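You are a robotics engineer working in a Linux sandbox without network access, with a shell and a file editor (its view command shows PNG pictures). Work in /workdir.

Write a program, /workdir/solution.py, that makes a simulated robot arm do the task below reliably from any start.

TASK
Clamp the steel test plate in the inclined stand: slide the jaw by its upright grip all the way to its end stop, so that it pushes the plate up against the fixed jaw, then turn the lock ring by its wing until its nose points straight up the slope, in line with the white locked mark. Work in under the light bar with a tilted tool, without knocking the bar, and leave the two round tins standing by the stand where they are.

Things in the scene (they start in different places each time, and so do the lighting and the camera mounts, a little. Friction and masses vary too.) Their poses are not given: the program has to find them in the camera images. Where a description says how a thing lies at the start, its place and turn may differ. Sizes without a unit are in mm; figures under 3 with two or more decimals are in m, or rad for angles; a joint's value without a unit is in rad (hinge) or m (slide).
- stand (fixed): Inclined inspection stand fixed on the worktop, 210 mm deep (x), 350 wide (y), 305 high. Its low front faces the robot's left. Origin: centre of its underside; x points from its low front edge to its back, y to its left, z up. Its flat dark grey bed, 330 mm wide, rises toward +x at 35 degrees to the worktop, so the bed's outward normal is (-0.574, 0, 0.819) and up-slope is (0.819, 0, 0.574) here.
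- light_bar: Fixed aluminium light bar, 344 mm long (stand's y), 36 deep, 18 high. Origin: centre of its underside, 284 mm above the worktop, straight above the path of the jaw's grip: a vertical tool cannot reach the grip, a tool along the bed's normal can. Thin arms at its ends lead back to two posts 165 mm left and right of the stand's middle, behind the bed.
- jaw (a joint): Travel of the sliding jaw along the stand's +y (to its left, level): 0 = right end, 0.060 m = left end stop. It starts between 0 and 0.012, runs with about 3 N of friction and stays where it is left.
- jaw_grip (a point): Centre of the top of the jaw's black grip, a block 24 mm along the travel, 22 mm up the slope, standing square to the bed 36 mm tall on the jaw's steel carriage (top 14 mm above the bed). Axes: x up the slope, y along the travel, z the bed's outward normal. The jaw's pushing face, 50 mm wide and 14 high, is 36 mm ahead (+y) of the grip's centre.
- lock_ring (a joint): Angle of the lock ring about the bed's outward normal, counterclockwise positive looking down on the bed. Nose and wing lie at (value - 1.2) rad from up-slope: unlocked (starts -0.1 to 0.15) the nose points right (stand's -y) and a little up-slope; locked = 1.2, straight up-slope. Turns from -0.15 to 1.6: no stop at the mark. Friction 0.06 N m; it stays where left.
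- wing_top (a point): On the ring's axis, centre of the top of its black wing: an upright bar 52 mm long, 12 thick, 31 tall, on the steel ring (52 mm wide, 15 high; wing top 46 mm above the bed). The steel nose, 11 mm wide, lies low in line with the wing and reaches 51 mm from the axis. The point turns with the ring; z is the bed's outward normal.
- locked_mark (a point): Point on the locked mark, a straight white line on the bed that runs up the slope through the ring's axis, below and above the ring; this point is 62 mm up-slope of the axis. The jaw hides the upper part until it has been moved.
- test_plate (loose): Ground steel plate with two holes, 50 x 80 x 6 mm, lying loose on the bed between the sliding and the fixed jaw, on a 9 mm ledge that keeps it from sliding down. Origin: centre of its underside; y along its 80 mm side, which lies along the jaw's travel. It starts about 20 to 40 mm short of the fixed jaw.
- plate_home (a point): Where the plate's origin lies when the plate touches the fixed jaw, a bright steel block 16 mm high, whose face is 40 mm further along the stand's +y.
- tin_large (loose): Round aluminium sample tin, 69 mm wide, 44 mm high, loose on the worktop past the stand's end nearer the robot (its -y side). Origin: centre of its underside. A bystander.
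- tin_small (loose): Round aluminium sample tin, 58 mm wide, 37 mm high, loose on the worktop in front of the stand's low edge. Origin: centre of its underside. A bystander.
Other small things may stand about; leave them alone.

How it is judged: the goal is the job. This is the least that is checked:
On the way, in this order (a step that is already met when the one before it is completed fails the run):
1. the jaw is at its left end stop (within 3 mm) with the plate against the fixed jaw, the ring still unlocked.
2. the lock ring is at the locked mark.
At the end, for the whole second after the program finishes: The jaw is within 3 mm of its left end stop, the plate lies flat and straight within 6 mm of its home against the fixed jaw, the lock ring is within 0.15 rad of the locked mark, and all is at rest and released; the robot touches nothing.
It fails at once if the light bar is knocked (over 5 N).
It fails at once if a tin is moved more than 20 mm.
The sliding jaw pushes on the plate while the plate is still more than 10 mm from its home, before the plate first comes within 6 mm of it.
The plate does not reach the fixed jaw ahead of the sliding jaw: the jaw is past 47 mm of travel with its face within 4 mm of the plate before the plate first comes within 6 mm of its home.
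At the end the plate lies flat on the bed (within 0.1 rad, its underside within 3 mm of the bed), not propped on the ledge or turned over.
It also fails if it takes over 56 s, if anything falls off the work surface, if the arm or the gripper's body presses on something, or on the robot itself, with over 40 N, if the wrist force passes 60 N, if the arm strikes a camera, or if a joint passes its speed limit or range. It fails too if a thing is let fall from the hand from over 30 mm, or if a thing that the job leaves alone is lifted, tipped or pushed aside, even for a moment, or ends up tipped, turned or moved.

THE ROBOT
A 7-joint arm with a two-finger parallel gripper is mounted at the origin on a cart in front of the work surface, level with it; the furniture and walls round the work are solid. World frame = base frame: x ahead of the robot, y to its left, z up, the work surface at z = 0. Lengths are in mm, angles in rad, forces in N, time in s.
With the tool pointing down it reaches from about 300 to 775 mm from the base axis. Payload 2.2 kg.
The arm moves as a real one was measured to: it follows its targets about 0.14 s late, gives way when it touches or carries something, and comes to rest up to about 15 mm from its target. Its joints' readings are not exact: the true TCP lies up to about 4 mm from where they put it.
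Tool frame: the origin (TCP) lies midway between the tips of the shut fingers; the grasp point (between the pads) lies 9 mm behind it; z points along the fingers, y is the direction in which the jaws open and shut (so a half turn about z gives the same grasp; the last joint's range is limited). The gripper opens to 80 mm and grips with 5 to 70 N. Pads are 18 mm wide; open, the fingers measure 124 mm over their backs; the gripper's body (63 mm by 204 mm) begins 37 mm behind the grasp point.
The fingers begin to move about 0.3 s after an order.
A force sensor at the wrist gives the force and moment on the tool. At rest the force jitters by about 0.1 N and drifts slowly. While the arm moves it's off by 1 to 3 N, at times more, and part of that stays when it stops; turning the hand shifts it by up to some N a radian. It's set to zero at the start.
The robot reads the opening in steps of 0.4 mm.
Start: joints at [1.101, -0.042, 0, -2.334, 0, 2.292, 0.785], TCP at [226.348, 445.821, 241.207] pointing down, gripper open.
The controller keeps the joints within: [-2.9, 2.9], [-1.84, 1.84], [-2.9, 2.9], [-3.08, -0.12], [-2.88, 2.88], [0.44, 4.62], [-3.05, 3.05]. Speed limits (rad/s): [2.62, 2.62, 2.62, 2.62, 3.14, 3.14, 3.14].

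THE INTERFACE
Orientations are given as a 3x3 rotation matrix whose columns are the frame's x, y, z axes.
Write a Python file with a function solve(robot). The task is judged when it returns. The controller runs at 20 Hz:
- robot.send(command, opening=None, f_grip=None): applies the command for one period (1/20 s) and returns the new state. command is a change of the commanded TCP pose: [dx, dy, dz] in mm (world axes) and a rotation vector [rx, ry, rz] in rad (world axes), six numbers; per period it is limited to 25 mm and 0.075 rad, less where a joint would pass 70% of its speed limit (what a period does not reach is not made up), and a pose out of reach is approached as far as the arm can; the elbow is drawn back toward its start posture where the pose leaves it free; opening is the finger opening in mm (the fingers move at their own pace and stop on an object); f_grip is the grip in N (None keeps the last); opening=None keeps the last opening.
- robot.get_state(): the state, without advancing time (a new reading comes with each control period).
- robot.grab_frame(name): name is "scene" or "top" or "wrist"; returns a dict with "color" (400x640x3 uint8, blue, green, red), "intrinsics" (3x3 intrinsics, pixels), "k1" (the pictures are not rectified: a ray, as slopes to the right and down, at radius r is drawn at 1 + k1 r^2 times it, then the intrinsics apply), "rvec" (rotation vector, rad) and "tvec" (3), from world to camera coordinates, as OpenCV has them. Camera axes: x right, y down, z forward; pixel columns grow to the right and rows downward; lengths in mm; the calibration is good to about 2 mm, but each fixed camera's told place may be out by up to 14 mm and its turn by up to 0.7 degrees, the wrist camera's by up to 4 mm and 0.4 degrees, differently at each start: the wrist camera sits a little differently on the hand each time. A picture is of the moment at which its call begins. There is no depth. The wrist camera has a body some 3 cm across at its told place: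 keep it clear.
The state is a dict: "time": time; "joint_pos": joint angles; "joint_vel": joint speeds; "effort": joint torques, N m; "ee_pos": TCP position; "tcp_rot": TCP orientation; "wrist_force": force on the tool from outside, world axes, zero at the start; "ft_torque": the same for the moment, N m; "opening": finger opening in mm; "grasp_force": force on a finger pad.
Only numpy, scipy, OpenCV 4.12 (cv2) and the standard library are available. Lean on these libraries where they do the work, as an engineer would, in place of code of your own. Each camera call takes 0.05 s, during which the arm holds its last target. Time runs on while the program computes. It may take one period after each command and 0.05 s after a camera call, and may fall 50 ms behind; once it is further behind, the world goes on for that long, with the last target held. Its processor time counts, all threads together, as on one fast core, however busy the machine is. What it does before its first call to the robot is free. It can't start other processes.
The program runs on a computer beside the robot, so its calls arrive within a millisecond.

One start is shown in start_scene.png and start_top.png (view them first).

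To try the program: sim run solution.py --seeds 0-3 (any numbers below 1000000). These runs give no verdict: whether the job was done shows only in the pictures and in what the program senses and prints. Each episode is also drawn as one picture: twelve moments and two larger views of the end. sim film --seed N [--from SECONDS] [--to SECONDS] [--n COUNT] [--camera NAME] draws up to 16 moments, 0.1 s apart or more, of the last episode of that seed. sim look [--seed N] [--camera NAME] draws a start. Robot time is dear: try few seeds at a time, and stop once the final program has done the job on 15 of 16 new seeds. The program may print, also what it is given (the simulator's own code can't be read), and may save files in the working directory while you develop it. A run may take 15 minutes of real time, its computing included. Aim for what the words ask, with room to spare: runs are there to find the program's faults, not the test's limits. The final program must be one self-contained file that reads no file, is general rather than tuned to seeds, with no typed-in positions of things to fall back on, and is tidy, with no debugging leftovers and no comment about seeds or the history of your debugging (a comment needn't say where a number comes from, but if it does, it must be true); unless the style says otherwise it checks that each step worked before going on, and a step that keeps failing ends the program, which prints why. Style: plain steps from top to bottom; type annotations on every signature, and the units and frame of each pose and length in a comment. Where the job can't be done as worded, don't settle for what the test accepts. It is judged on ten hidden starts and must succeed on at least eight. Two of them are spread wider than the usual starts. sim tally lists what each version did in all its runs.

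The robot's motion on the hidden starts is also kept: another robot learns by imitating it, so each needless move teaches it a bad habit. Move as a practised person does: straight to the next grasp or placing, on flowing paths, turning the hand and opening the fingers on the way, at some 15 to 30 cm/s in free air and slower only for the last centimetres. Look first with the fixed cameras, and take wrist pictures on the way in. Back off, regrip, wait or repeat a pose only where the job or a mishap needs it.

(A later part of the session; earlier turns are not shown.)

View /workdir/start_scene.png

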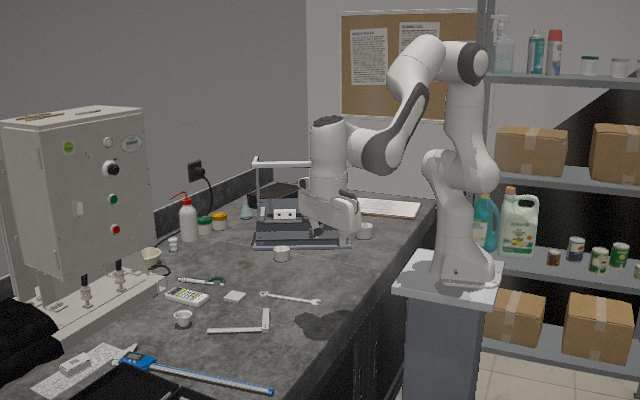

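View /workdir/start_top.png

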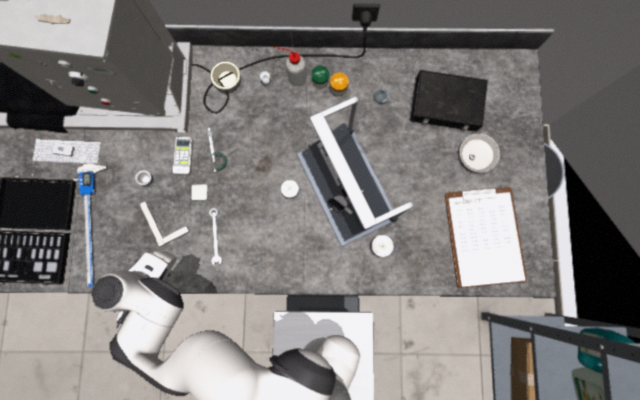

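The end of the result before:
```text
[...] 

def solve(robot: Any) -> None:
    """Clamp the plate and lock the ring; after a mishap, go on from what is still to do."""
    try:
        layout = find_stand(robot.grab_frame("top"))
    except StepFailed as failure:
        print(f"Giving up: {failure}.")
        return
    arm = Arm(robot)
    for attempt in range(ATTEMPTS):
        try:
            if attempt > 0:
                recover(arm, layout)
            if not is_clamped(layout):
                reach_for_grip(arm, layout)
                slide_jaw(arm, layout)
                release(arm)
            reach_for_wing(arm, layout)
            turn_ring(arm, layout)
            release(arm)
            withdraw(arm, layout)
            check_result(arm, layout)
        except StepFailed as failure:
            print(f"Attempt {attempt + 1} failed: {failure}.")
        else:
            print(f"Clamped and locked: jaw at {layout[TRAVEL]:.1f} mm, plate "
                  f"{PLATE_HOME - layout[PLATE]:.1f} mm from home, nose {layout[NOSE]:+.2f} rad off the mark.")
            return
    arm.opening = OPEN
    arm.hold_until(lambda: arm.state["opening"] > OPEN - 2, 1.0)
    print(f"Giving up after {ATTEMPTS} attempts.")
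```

```bash
cd /workdir; sed -n '1,/^# Moving/p' solution.py; awk 'length>110' solution.py; sim run solution.py --seeds 1000-1007
```

```text
"""Clamp the test plate in the inclined stand: slide the jaw shut, then turn the lock ring.

Lengths are in mm, angles in rad, forces in N and times in s. Frames:
  world  the robot's base: x ahead, y left, z up from the worktop.
  stand  level; x from the stand's low front to its back, y to its left.
  bed    origin on the bed's surface, on the centre line of the jaw's path and midway across
         the bed; x up the slope, y along the jaw's travel, z the bed's outward normal.
  tool   origin at the TCP; z along the fingers, y the way they open, x toward the wrist camera.

A "layout" is a vector of what the cameras have to find; its entries are named below.
"""
from collections import deque
from typing import Any, Callable, NamedTuple, Sequence

import cv2
import numpy as np
from scipy import fft
from scipy.interpolate import BPoly
from scipy.ndimage import map_coordinates
from scipy.spatial.transform import Rotation

cv2.setNumThreads(1)

Array = np.ndarray
Frame = dict[str, Any]

# Layout entries: the bed's origin (world, mm), the stand's heading and two small tilts that take
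# up the camera's turn error (rad), the jaw's travel (mm), the nose's angle from up-slope (rad)
# and the plate's centre (bed y, mm).
X, Y, Z, YAW, PITCH, ROLL, TRAVEL, NOSE, PLATE = range(9)
FIXED = -1  # in place of an entry, for the parts that none of them moves

# The stand's build (mm, rad).
SLOPE = np.radians(35.0)
BAR_TOP = 302.0                             # world z of the light bar's top
BED_FROM_BAR = np.array([29.0, 0.0, 95.5])  # bed origin from the worktop under the bar, stand axes
GRIP_AT = np.array([0.0, -42.0, 0.0])       # bed frame, under the grip at zero travel
FULL_TRAVEL = 60.0
RING_AXIS = np.array([-55.5, -52.5, 0.0])   # bed frame
NOSE_UNLOCKED = -1.2
PLATE_HOME = 95.0                           # bed y of the plate's centre against the fixed jaw


class StepFailed(Exception):
    """A step did not work; the message says why."""


# ---------------------------------------------------------------------------------------------
# Seeing
# ---------------------------------------------------------------------------------------------

class Part(NamedTuple):
    """A convex piece of the stand whose outline shows in the wrist camera."""
    corners: Array      # (n, 3) mm, bed frame with the moving entry at zero (NOSE: from the axis)
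    shade: int          # +1 brighter than what lies round it, -1 darker, 0 only hides others
    moves_with: int     # the layout entry that moves it, or FIXED


class Outline(NamedTuple):
    """Points along the visible outlines of the parts."""
    points: Array       # (n, 3) mm, in the same frame as Part.corners
    moves_with: Array   # (n,)
    brighter: Array     # (n, 2) unit steps in the picture, across the edge to its bright side


def box(xs: Sequence[float], ys: Sequence[float], zs: Sequence[float]) -> Array:
    """All corners (mm) with the given coordinates; a single z gives a flat face."""
    return np.array([(x, y, z) for x in xs for y in ys for z in zs], float)


def cylinder(radius: float, zs: Sequence[float]) -> Array:
    """Points (mm) round the z axis at the given heights."""
    turns = np.linspace(0.0, 2 * np.pi, 16, endpoint=False)
    return np.array([(radius * np.cos(a), radius * np.sin(a), z) for a in turns for z in zs])


PARTS = (  # as they show, with their rounded edges; each may hide the ones before it
    Part(box((-8.2, 8.2), (-137, 128), (0,)), -1, FIXED),                       # slot
    Part(box((-103.3, -92.7), (-54.3, -50.7), (0,)), 1, FIXED),                 # locked mark, lower part
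    Part(box((-25, 25), (-40, 40), (6,)), 1, PLATE),                            # plate
    Part(cylinder(4.8, (3,)) + (0, -20, 0), -1, PLATE),                         # its holes
    Part(cylinder(4.8, (3,)) + (0, 20, 0), -1, PLATE),
    Part(box((-34, -26.2), (0.5, 135.2), (0, 8.7)), 1, FIXED),                  # ledge
    Part(box((-30.4, 30.4), (135.2, 150.7), (15.8,)), 1, FIXED),                # fixed jaw
    Part(box((-25, 25), (29, 37), (1, 14)) + GRIP_AT, 0, TRAVEL),               # pushing face
    Part(box((-6, 6), (-61, -29), (1.3, 8.8)) + GRIP_AT, 1, TRAVEL),            # carriage's tail
    Part(box((-20.7, 20.7), (-29, 28), (1.3, 14)) + GRIP_AT, 1, TRAVEL),        # carriage
    Part(box((24, 51), (-5, 5), (3, 10)), 1, NOSE),                             # nose
    Part(cylinder(26, (6, 13.2)), 1, NOSE),                                     # ring
    Part(box((-25, 25), (-5.5, 5.5), (15, 44.7)), -1, NOSE),                    # wing
    Part(box((-9.6, 9.6), (-11.4, 11.4), (15, 49.7)) + GRIP_AT, -1, TRAVEL),    # grip
)
ALL_CORNERS = np.vstack([part.corners for part in PARTS])
ALL_MOVES_WITH = np.concatenate([np.full(len(part.corners), part.moves_with) for part in PARTS])


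def project(frame: Frame, points: Array) -> Array:
    """Pixels (..., 2) of world points (..., 3; mm)."""
    seen = points @ rotation(*np.ravel(frame["rvec"])).T + np.ravel(frame["tvec"])
    slopes = seen[..., :2] / seen[..., 2:]
    slopes *= 1 + frame["k1"] * (slopes[..., :1] ** 2 + slopes[..., 1:] ** 2)
    intrinsics = np.asarray(frame["intrinsics"])
    return slopes * np.diag(intrinsics)[:2] + intrinsics[:2, 2]


def rotation(x: float, y: float, z: float) -> Array:
    """The matrix of a rotation vector (rad)."""
    return cv2.Rodrigues(np.array([x, y, z], float))[0]


def bed_axes(layout: Array) -> Array:
    """The bed frame's axes in the world, as columns."""
    return rotation(0, 0, layout[YAW]) @ rotation(0, layout[PITCH] - SLOPE, 0) @ rotation(layout[ROLL], 0, 0)


def place(layout: Array, points: Array, moves_with: Array | int) -> Array:
    """World positions (mm) of points (n, 3) on the parts, for this layout."""
    on_ring = np.reshape(moves_with == NOSE, (-1, 1))
    on_bed = np.where(on_ring, RING_AXIS + points @ rotation(0, 0, layout[NOSE]).T, points)
    on_bed[:, 1] += (moves_with == TRAVEL) * layout[TRAVEL] + (moves_with == PLATE) * layout[PLATE]
    return layout[:3] + on_bed @ bed_axes(layout).T


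PLAN_CELL = 4.0  # mm
PLAN_X, PLAN_Y = np.meshgrid(np.arange(100, 1000, PLAN_CELL), np.arange(-450, 450, PLAN_CELL))  # world
HEADINGS = np.radians(np.arange(-130.0, -4.0, 2.0))


def bar_filter(yaw: float) -> Array:
    """Spectrum of a plan-view filter that answers to the light bar and its arms at this heading."""
    offsets = fft.fftfreq(len(PLAN_X)) * len(PLAN_X) * PLAN_CELL
    world_x, world_y = np.meshgrid(offsets, offsets)
    x = world_x * np.cos(yaw) + world_y * np.sin(yaw)  # stand axes, from the bar's centre
    y = np.abs(world_y * np.cos(yaw) - world_x * np.sin(yaw))
    from_bar = np.maximum(np.abs(x) - 18, y - 172)
    from_arms = np.maximum(np.abs(x - 55) - 55, np.abs(y - 165) - 7)
    distance = np.minimum(from_bar, from_arms)
    inside, outside = (distance < 0) & (distance > -10), (distance > 0) & (distance < 10)
    return fft.rfft2((inside / inside.sum() - outside / outside.sum()).astype(np.float32)).conj()


BAR_FILTERS = np.array([bar_filter(yaw) for yaw in HEADINGS])


def find_stand(frame: Frame) -> Array:
    """A rough layout, from the light bar in the top camera's picture."""
    pixels = project(frame, np.dstack([PLAN_X, PLAN_Y, np.full_like(PLAN_X, BAR_TOP)]))
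    plan = cv2.remap(frame["color"], pixels.astype(np.float32), None, cv2.INTER_LINEAR).min(axis=2)
    contrast = fft.irfft2(fft.rfft2(plan.astype(np.float32)) * BAR_FILTERS, plan.shape)
    heading, row, column = np.unravel_index(np.argmax(contrast), contrast.shape)
    if contrast[heading, row, column] < 35:
        raise StepFailed("the top camera does not show the light bar")
    yaw, under_bar = HEADINGS[heading], np.array([PLAN_X[row, column], PLAN_Y[row, column], 0.0])
    origin = under_bar + rotation(0, 0, yaw) @ BED_FROM_BAR
    return np.r_[origin, yaw, 0.0, 0.0, 6.0, NOSE_UNLOCKED, PLATE_HOME - 30.0]


FINGER_ROW = 305    # the fingers fill the wrist picture below this pixel row


def visible_outline(frame: Frame, layout: Array, spacing: float) -> Outline:
    """Sample the parts' outlines every `spacing` mm where the wrist camera should see them."""
    hidden = np.ones(frame["color"].shape[:2], np.uint8)
    hidden[4:FINGER_ROW, 4:-4] = 0
    all_pixels = np.split(project(frame, place(layout, ALL_CORNERS, ALL_MOVES_WITH)),
                          np.cumsum([len(part.corners) for part in PARTS[:-1]]))
    found = []
    for part, pixels in zip(reversed(PARTS), reversed(all_pixels)):
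        hull = cv2.convexHull(pixels.astype(np.float32), returnPoints=False).ravel()
        loop = np.hstack([part.corners, pixels])[np.r_[hull, hull[0]]]  # x, y, z, column, row
        sides = np.diff(loop, axis=0)
        ends = np.r_[0, np.cumsum(np.linalg.norm(sides[:, :3], axis=1))]
        side, share = np.divmod(np.interp(np.arange(spacing / 2, ends[-1] - 0.1, spacing), ends,
                                          np.arange(len(ends))), 1)
        along = sides[side.astype(int)]
        samples = loop[side.astype(int)] + share[:, None] * along
        inward = along[:, [4, 3]] * (-1, 1) / np.linalg.norm(along[:, 3:], axis=1, keepdims=True)
        seen = (map_coordinates(hidden, samples.T[[4, 3]], order=0, cval=1) == 0) & (part.shade != 0)
        found.append((samples[seen, :3], np.full(seen.sum(), part.moves_with), part.shade * inward[seen]))
        polygon = np.round(pixels[hull]).astype(np.int32)
        cv2.fillConvexPoly(hidden, polygon, 1)
        cv2.polylines(hidden, [polygon], True, 1, 5)
    outline = Outline(*(np.concatenate(column) for column in zip(*found)))
    if len(outline.points) * spacing < 200:
        raise StepFailed("the stand is out of the wrist camera's view")
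    return outline


def edge_map(frame: Frame, blur: float) -> Array:
    """Gradient (rows, columns, 2) of log brightness, scaled to the step across a sharp edge."""
    grey = cv2.cvtColor(frame["color"], cv2.COLOR_BGR2GRAY).astype(np.float32)
    smooth = cv2.GaussianBlur(cv2.log(grey + 10), (0, 0), blur)
    scale = blur * np.sqrt(2 * np.pi) / 8
    return cv2.merge([cv2.Sobel(smooth, -1, 1, 0, scale=scale), cv2.Sobel(smooth, -1, 0, 1, scale=scale)])


def edge_strength(edges: Array, pixels: Array, brighter: Array) -> Array:
    """The brightness step at pixels (m, n, 2) in the directions (n, 2)."""
    gradient = cv2.remap(edges, pixels.astype(np.float32), None, cv2.INTER_LINEAR)
    return gradient[..., 0] * brighter[:, 0] + gradient[..., 1] * brighter[:, 1]


def search_position(frame: Frame, layout: Array) -> Array:
    """Shift a rough layout over the worktop to where its outlines best meet the picture's edges."""
    outline = visible_outline(frame, layout, 8.0)
    steps = np.arange(-42.0, 43.0, 3.5)
    shifts = box(steps, steps, (0,))  # world
    pixels = project(frame, place(layout, outline.points, outline.moves_with) + shifts[:, None])
    strength = edge_strength(edge_map(frame, 3.0), pixels, outline.brighter)
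    shifted = layout.copy()
    shifted[:3] += shifts[np.argmax(np.clip(strength, -0.5, 0.5).sum(axis=1))]
    return shifted


SEARCH_STEPS = {  # how far from its expected value each moving part is sought (mm, rad, mm)
    TRAVEL: np.linspace(-18.0, 18.0, 19),
    NOSE: np.linspace(-0.36, 0.36, 19),
    PLATE: np.linspace(-26.0, 26.0, 27),
}


def search_entry(frame: Frame, edges: Array, outline: Outline, layout: Array, entry: int) -> float:
    """The value of one moving part's entry at which its outline best meets the picture's edges."""
    values = layout[entry] + SEARCH_STEPS[entry]
    own = outline.moves_with == entry
    if not own.any():
        return layout[entry]
    trials = np.tile(layout, (len(values), 1))
    trials[:, entry] = values
    pixels = project(frame, np.array([place(trial, outline.points[own], entry) for trial in trials]))
    strength = edge_strength(edges, pixels, outline.brighter[own])
    return values[np.argmax(np.clip(strength, -0.8, 0.8).sum(axis=1))]


# One standard deviation of how far each entry may move in a fit (mm or rad).
LAYOUT_SPREAD = np.array([10.0, 10.0, 10.0, 0.05, 0.002, 0.002, 5.0, 0.1, 5.0])


def fit_outline(frame: Frame, edges: Array, layout: Array,
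                reaches: Sequence[int]) -> tuple[Array, dict[int, float]]:
    """Pull the layout onto the picture's edges, looking `reaches` pixels aside in each round.

    Also returns, per moving entry and for FIXED, the share of the outline that met an edge.
    """
    prior = layout.copy()
    prior[[PITCH, ROLL]] = 0.0
    points, moves_with, brighter = visible_outline(frame, layout, 3.0)
    pixels, *nudged = project(frame, np.array([place(layout + nudge, points, moves_with) for nudge in
                                               [0.0, *np.diag(LAYOUT_SPREAD * 0.01)]]))
    jacobian = np.sum((nudged - pixels) * brighter, axis=2).T / 0.01  # pixels per standard deviation
    for reach in reaches:
        pixels = project(frame, place(layout, points, moves_with))
        offsets = np.arange(-reach, reach + 0.1, 0.25)
        strength = edge_strength(edges, pixels + offsets[:, None, None] * brighter, brighter)
        best = np.argmax(strength * np.exp(-0.5 * (offsets[:, None] / reach) ** 2), axis=0)
        miss, clear = offsets[best], strength[best, np.arange(len(best))] > 0.15
        step = np.zeros(len(layout))
        for _ in range(4):  # least squares, reweighted to ignore stray edges
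            weight = clear / np.sqrt(1 + ((miss - jacobian @ step) / (0.25 * reach)) ** 2) / 2
            step = np.linalg.lstsq(np.vstack([jacobian * weight[:, None], np.eye(len(layout))]),
                                   np.r_[miss * weight, (prior - layout) / LAYOUT_SPREAD], rcond=None)[0]
        layout = layout + step * LAYOUT_SPREAD
    met = clear & (np.abs(miss - jacobian @ step) < 2.5)
    shares = {entry: met[moves_with == entry].sum() / max(15, np.sum(moves_with == entry))
              for entry in (FIXED, TRAVEL, NOSE, PLATE)}
    return layout, shares


def locate_bed(frame: Frame, rough: Array) -> Array:
    """The layout from a wrist picture, given one that may be some centimetres out."""
    layout, shares = fit_outline(frame, edge_map(frame, 1.0), search_position(frame, rough), (8, 5))
    if shares[FIXED] < 0.35:
        raise StepFailed("the wrist camera does not find the stand where the top camera put it")
    return layout


def measure(frame: Frame, layout: Array, *entries: int) -> Array:
    """Refine the layout from a wrist picture, finding the given moving parts afresh."""
    edges = edge_map(frame, 1.0)
    outline = visible_outline(frame, layout, 3.0)
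    layout = layout.copy()
    for entry in entries:
        layout[entry] = search_entry(frame, edges, outline, layout, entry)
    layout, shares = fit_outline(frame, edges, layout, (6, 4, 3))
    if min(shares[entry] for entry in (FIXED, *entries)) < 0.35:
        raise StepFailed("the wrist picture does not show the stand's parts clearly")
    return layout


# ---------------------------------------------------------------------------------------------
# Moving
        self.correction += max(0.15, step / self.left) * (offset(self.first_goal, self.goal) - self.correction)
                  f"{PLATE_HOME - layout[PLATE]:.1f} mm from home, nose {layout[NOSE]:+.2f} rad off the mark.")
seed 1000: ran (12.48 s, 0.13 s of it while the program computed)
  peaks (forces smoothed over 0.04 s; joint_speed as a share of its limit): {'wrist_N': 10.77, 'joint_speed': 0.41}
  printed:
    Clamped and locked: jaw at 59.6 mm, plate 0.4 mm from home, nose +0.00 rad off the mark.
seed 1001: ran (12.8 s, 0.15 s of it while the program computed)
  peaks (forces smoothed over 0.04 s; joint_speed as a share of its limit): {'wrist_N': 12.67, 'joint_speed': 0.37}
  printed:
    Clamped and locked: jaw at 59.7 mm, plate 0.9 mm from home, nose -0.03 rad off the mark.
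seed 1002: ran (12.3 s)
  peaks (forces smoothed over 0.04 s; joint_speed as a share of its limit): {'wrist_N': 10.76, 'joint_speed': 0.4}
  printed:
    Clamped and locked: jaw at 59.4 mm, plate 0.9 mm from home, nose -0.03 rad off the mark.
seed 1003: ran (12.25 s, 0.05 s of it while the program computed)
  peaks (forces smoothed over 0.04 s; joint_speed as a share of its limit): {'wrist_N': 10.83, 'joint_speed': 0.41}
  printed:
    Clamped and locked: jaw at 60.0 mm, plate 0.8 mm from home, nose -0.02 rad off the mark.
seed 1004: ran (12.6 s)
  peaks (forces smoothed over 0.04 s; joint_speed as a share of its limit): {'wrist_N': 10.48, 'joint_speed': 0.4}
  printed:
    Clamped and locked: jaw at 59.5 mm, plate 0.5 mm from home, nose -0.01 rad off the mark.
seed 1005: ran (11.87 s, 0.12 s of it while the program computed)
  peaks (forces smoothed over 0.04 s; joint_speed as a share of its limit): {'wrist_N': 10.47, 'joint_speed': 0.41}
  printed:
    Clamped and locked: jaw at 59.6 mm, plate 0.4 mm from home, nose -0.02 rad off the mark.
seed 1006: ran (12.2 s)
  peaks (forces smoothed over 0.04 s; joint_speed as a share of its limit): {'wrist_N': 9.88, 'joint_speed': 0.41}
  printed:
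    Clamped and locked: jaw at 59.6 mm, plate 0.3 mm from home, nose -0.01 rad off the mark.
seed 1007: ran (11.93 s, 0.08 s of it while the program computed)
  peaks (forces smoothed over 0.04 s; joint_speed as a share of its limit): {'wrist_N': 9.85, 'joint_speed': 0.42}
  printed:
    Clamped and locked: jaw at 59.5 mm, plate 0.4 mm from home, nose -0.01 rad off the mark.
seed 1000 drawn, picture: /workdir/pics/film_23_1000.png
seed 1001 drawn, picture: /workdir/pics/film_23_1001.png
seed 1002 drawn, picture: /workdir/pics/film_23_1002.png
seed 1003 drawn, picture: /workdir/pics/film_23_1003.png
seed 1004 drawn, picture: /workdir/pics/film_23_1004.png
seed 1005 drawn, picture: /workdir/pics/film_23_1005.png
seed 1006 drawn, picture: /workdir/pics/film_23_1006.png
seed 1007 drawn, picture: /workdir/pics/film_23_1007.png
8 run
```

```bash
cd /workdir; sim run solution.py --seeds 1008-1015 | grep -v drawn; sim tally; python3 -c "
import cv2,glob,numpy as np
ims=[cv2.imread(sorted(glob.glob(f'pics/film_*_{s}.png'))[-1])[675:] for s in range(1000,1016)]
ims=[np.hstack([i[60:390,130:600],i[60:390,760:1060]]) for i in ims]
cv2.imwrite('d/a.png',cv2.resize(np.vstack([np.hstack(ims[i:i+3]+[ims[0]*0]*(3-len(ims[i:i+3]))) for i in range(0,16,3)]),None,fx=.85,fy=.85,interpolation=cv2.INTER_AREA))"
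```

View /workdir/d/a.png

```text
seed 1008: ran (12.6 s)
  peaks (forces smoothed over 0.04 s; joint_speed as a share of its limit): {'wrist_N': 12.43, 'joint_speed': 0.41}
  printed:
    Clamped and locked: jaw at 59.6 mm, plate 0.6 mm from home, nose +0.00 rad off the mark.
seed 1009: ran (11.8 s, 0.1 s of it while the program computed)
  peaks (forces smoothed over 0.04 s; joint_speed as a share of its limit): {'wrist_N': 10.3, 'joint_speed': 0.42}
  printed:
    Clamped and locked: jaw at 59.7 mm, plate 0.8 mm from home, nose -0.01 rad off the mark.
seed 1010: ran (12.15 s)
  peaks (forces smoothed over 0.04 s; joint_speed as a share of its limit): {'wrist_N': 11.19, 'joint_speed': 0.38}
  printed:
    Clamped and locked: jaw at 59.9 mm, plate 0.0 mm from home, nose -0.04 rad off the mark.
seed 1011: ran (12.44 s, 0.14 s of it while the program computed)
  peaks (forces smoothed over 0.04 s; joint_speed as a share of its limit): {'wrist_N': 10.74, 'joint_speed': 0.41}
  printed:
    Clamped and locked: jaw at 59.8 mm, plate 0.2 mm from home, nose -0.01 rad off the mark.
seed 1012: ran (12.27 s, 0.17 s of it while the program computed)
  peaks (forces smoothed over 0.04 s; joint_speed as a share of its limit): {'wrist_N': 10.79, 'joint_speed': 0.4}
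  printed:
    Clamped and locked: jaw at 59.9 mm, plate 0.4 mm from home, nose -0.02 rad off the mark.
seed 1013: ran (12.2 s)
  peaks (forces smoothed over 0.04 s; joint_speed as a share of its limit): {'wrist_N': 9.58, 'joint_speed': 0.4}
  printed:
    Clamped and locked: jaw at 59.4 mm, plate 0.4 mm from home, nose -0.01 rad off the mark.
seed 1014: ran (12.45 s)
  peaks (forces smoothed over 0.04 s; joint_speed as a share of its limit): {'wrist_N': 12.53, 'joint_speed': 0.37}
  printed:
    Clamped and locked: jaw at 60.0 mm, plate 0.5 mm from home, nose -0.04 rad off the mark.
seed 1015: ran (12.14 s, 0.09 s of it while the program computed)
  peaks (forces smoothed over 0.04 s; joint_speed as a share of its limit): {'wrist_N': 9.94, 'joint_speed': 0.4}
  printed:
    Clamped and locked: jaw at 59.6 mm, plate 0.5 mm from home, nose -0.02 rad off the mark.
8 run
version 1, grab.py: 2 runs, on seeds 0-1; peak wrist force 0 N, highest fall 0 mm, largest shift of a thing to be left alone 0 mm
version 2, ex.py: 2 runs, on seeds 0-1; peak wrist force 1 N, highest fall 0 mm, largest shift of a thing to be left alone 0 mm
version 3, dev.py: 1 runs, on seeds 0; peak wrist force 14 N, highest fall 0 mm, largest shift of a thing to be left alone 0 mm
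version 4, dev.py: 1 runs, on seeds 1; peak wrist force 9 N, highest fall 0 mm, largest shift of a thing to be left alone 0 mm
version 5, dev.py: 4 runs, on seeds 2-5; peak wrist force 13 N, highest fall 0 mm, largest shift of a thing to be left alone 0 mm
version 6, dev.py: 3 runs, on seeds 6-8; peak wrist force 11 N, highest fall 0 mm, largest shift of a thing to be left alone 0 mm
version 7, dev.py: 1 runs, on seeds 9; peak wrist force 11 N, highest fall 0 mm, largest shift of a thing to be left alone 0 mm
version 8, dev.py: 1 runs, on seeds 10; peak wrist force 31 N, highest fall 0 mm, largest shift of a thing to be left alone 0 mm
version 9, solution.py as it stands: 16 runs, on seeds 1000-1015; peak wrist force 13 N, highest fall 0 mm, largest shift of a thing to be left alone 0 mm
```

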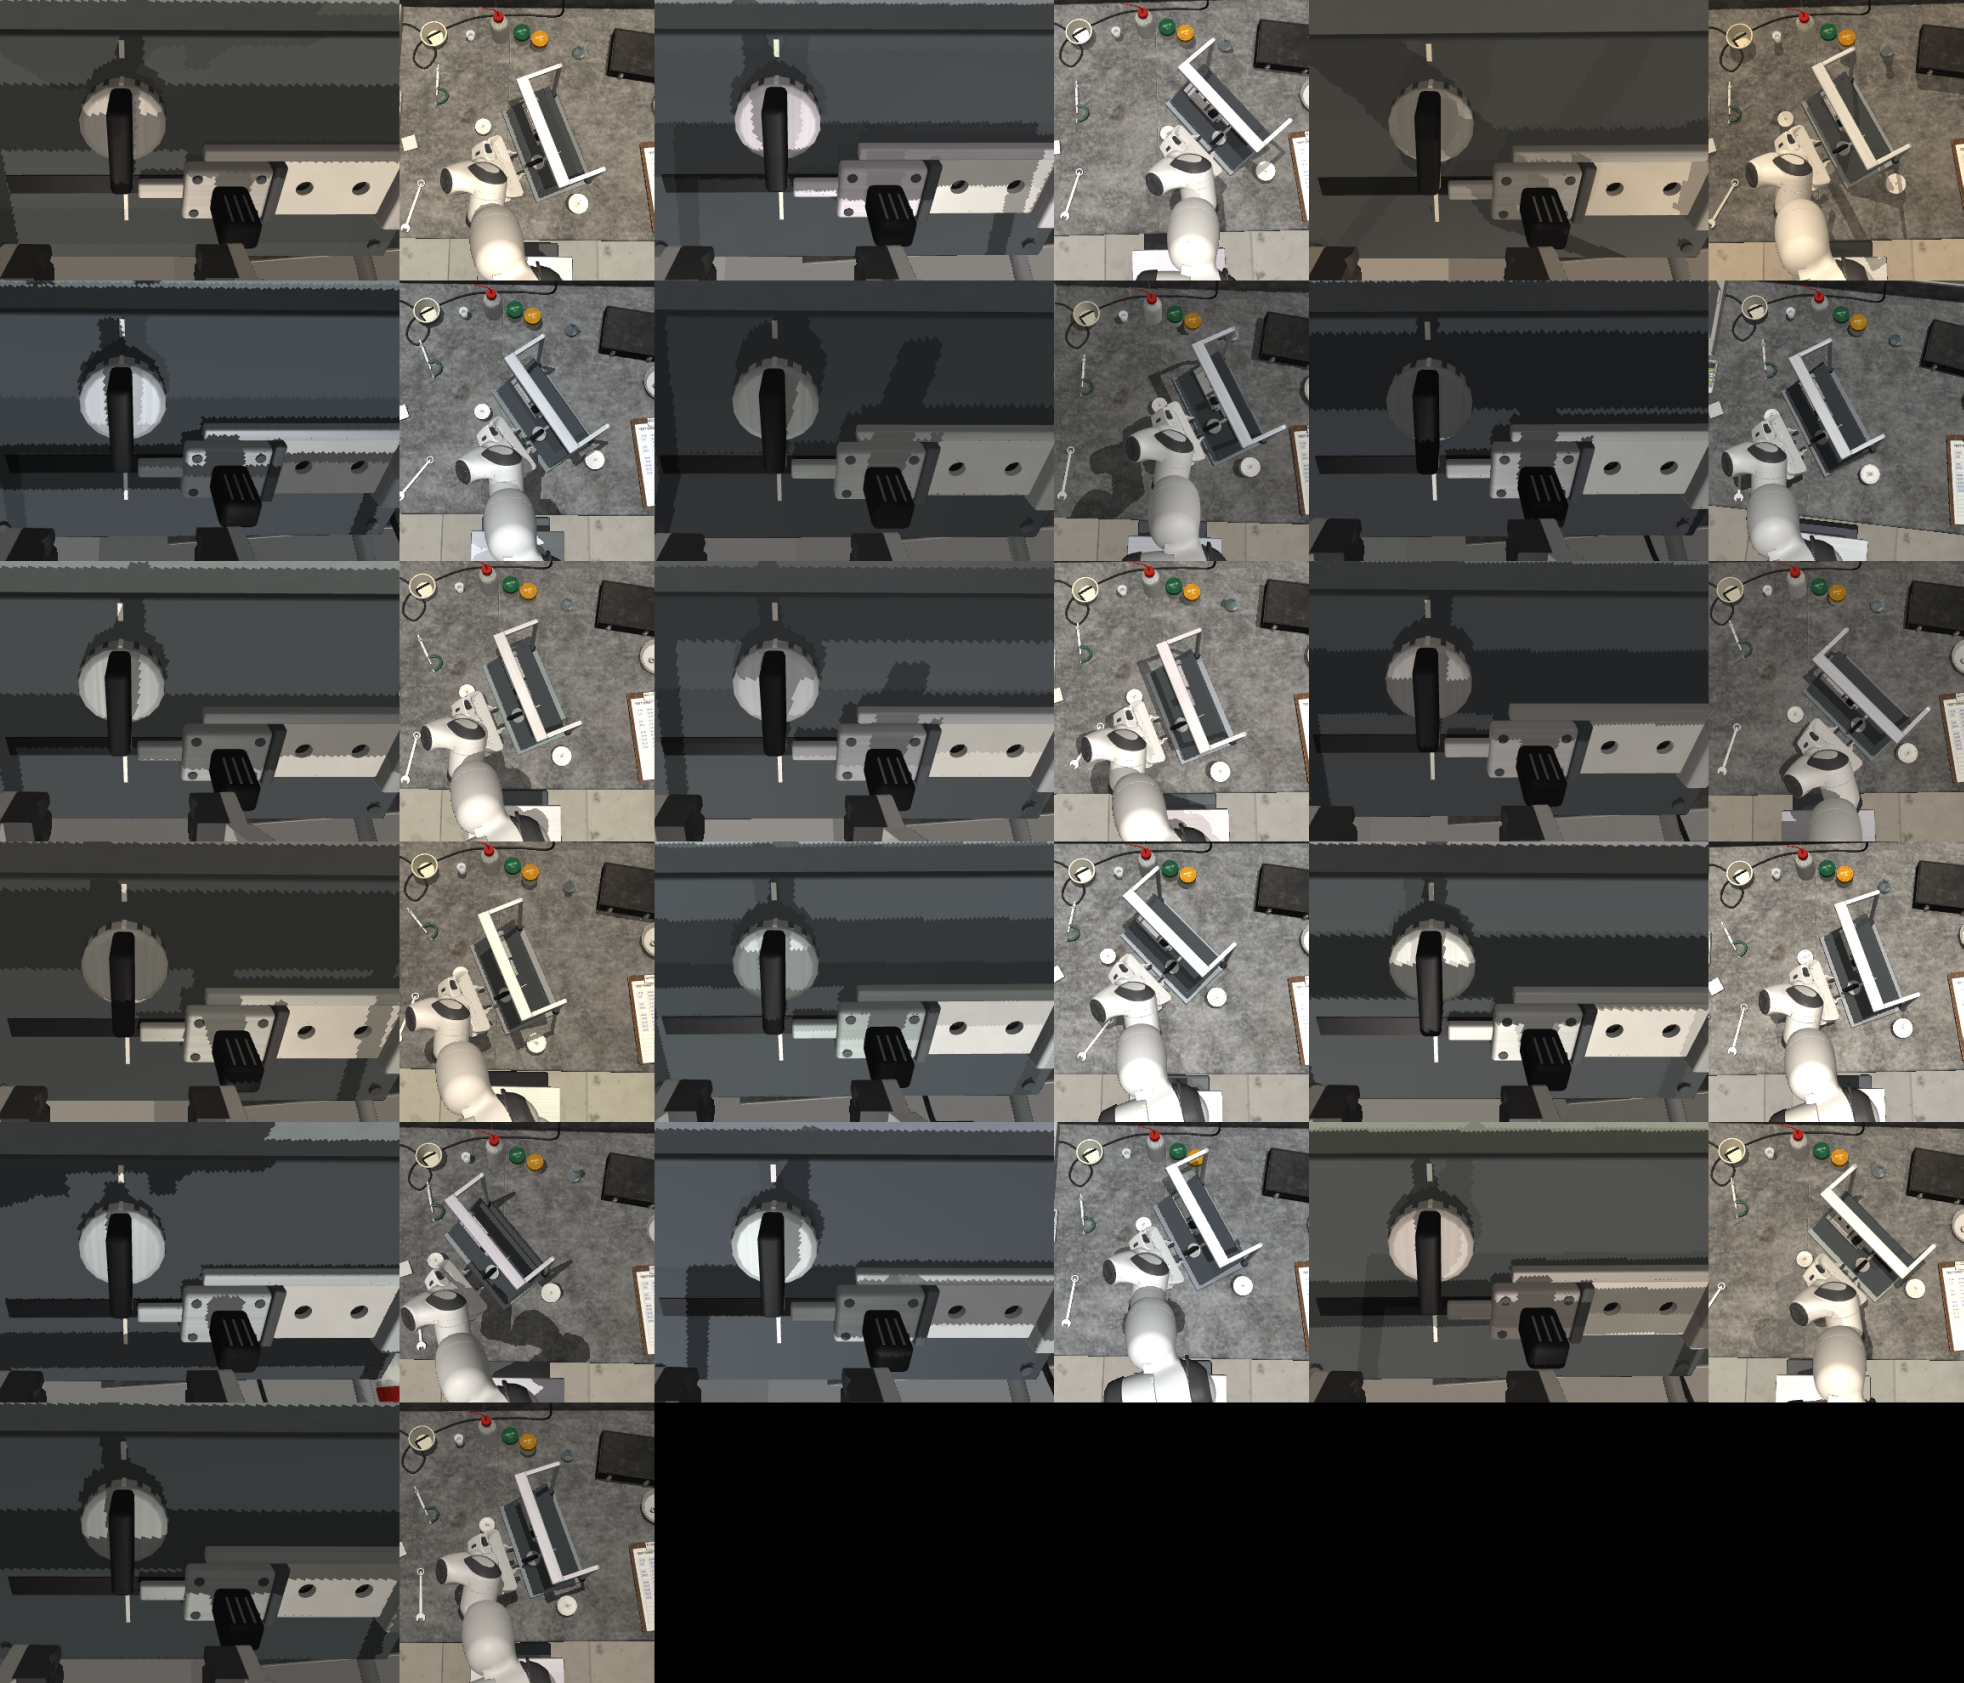

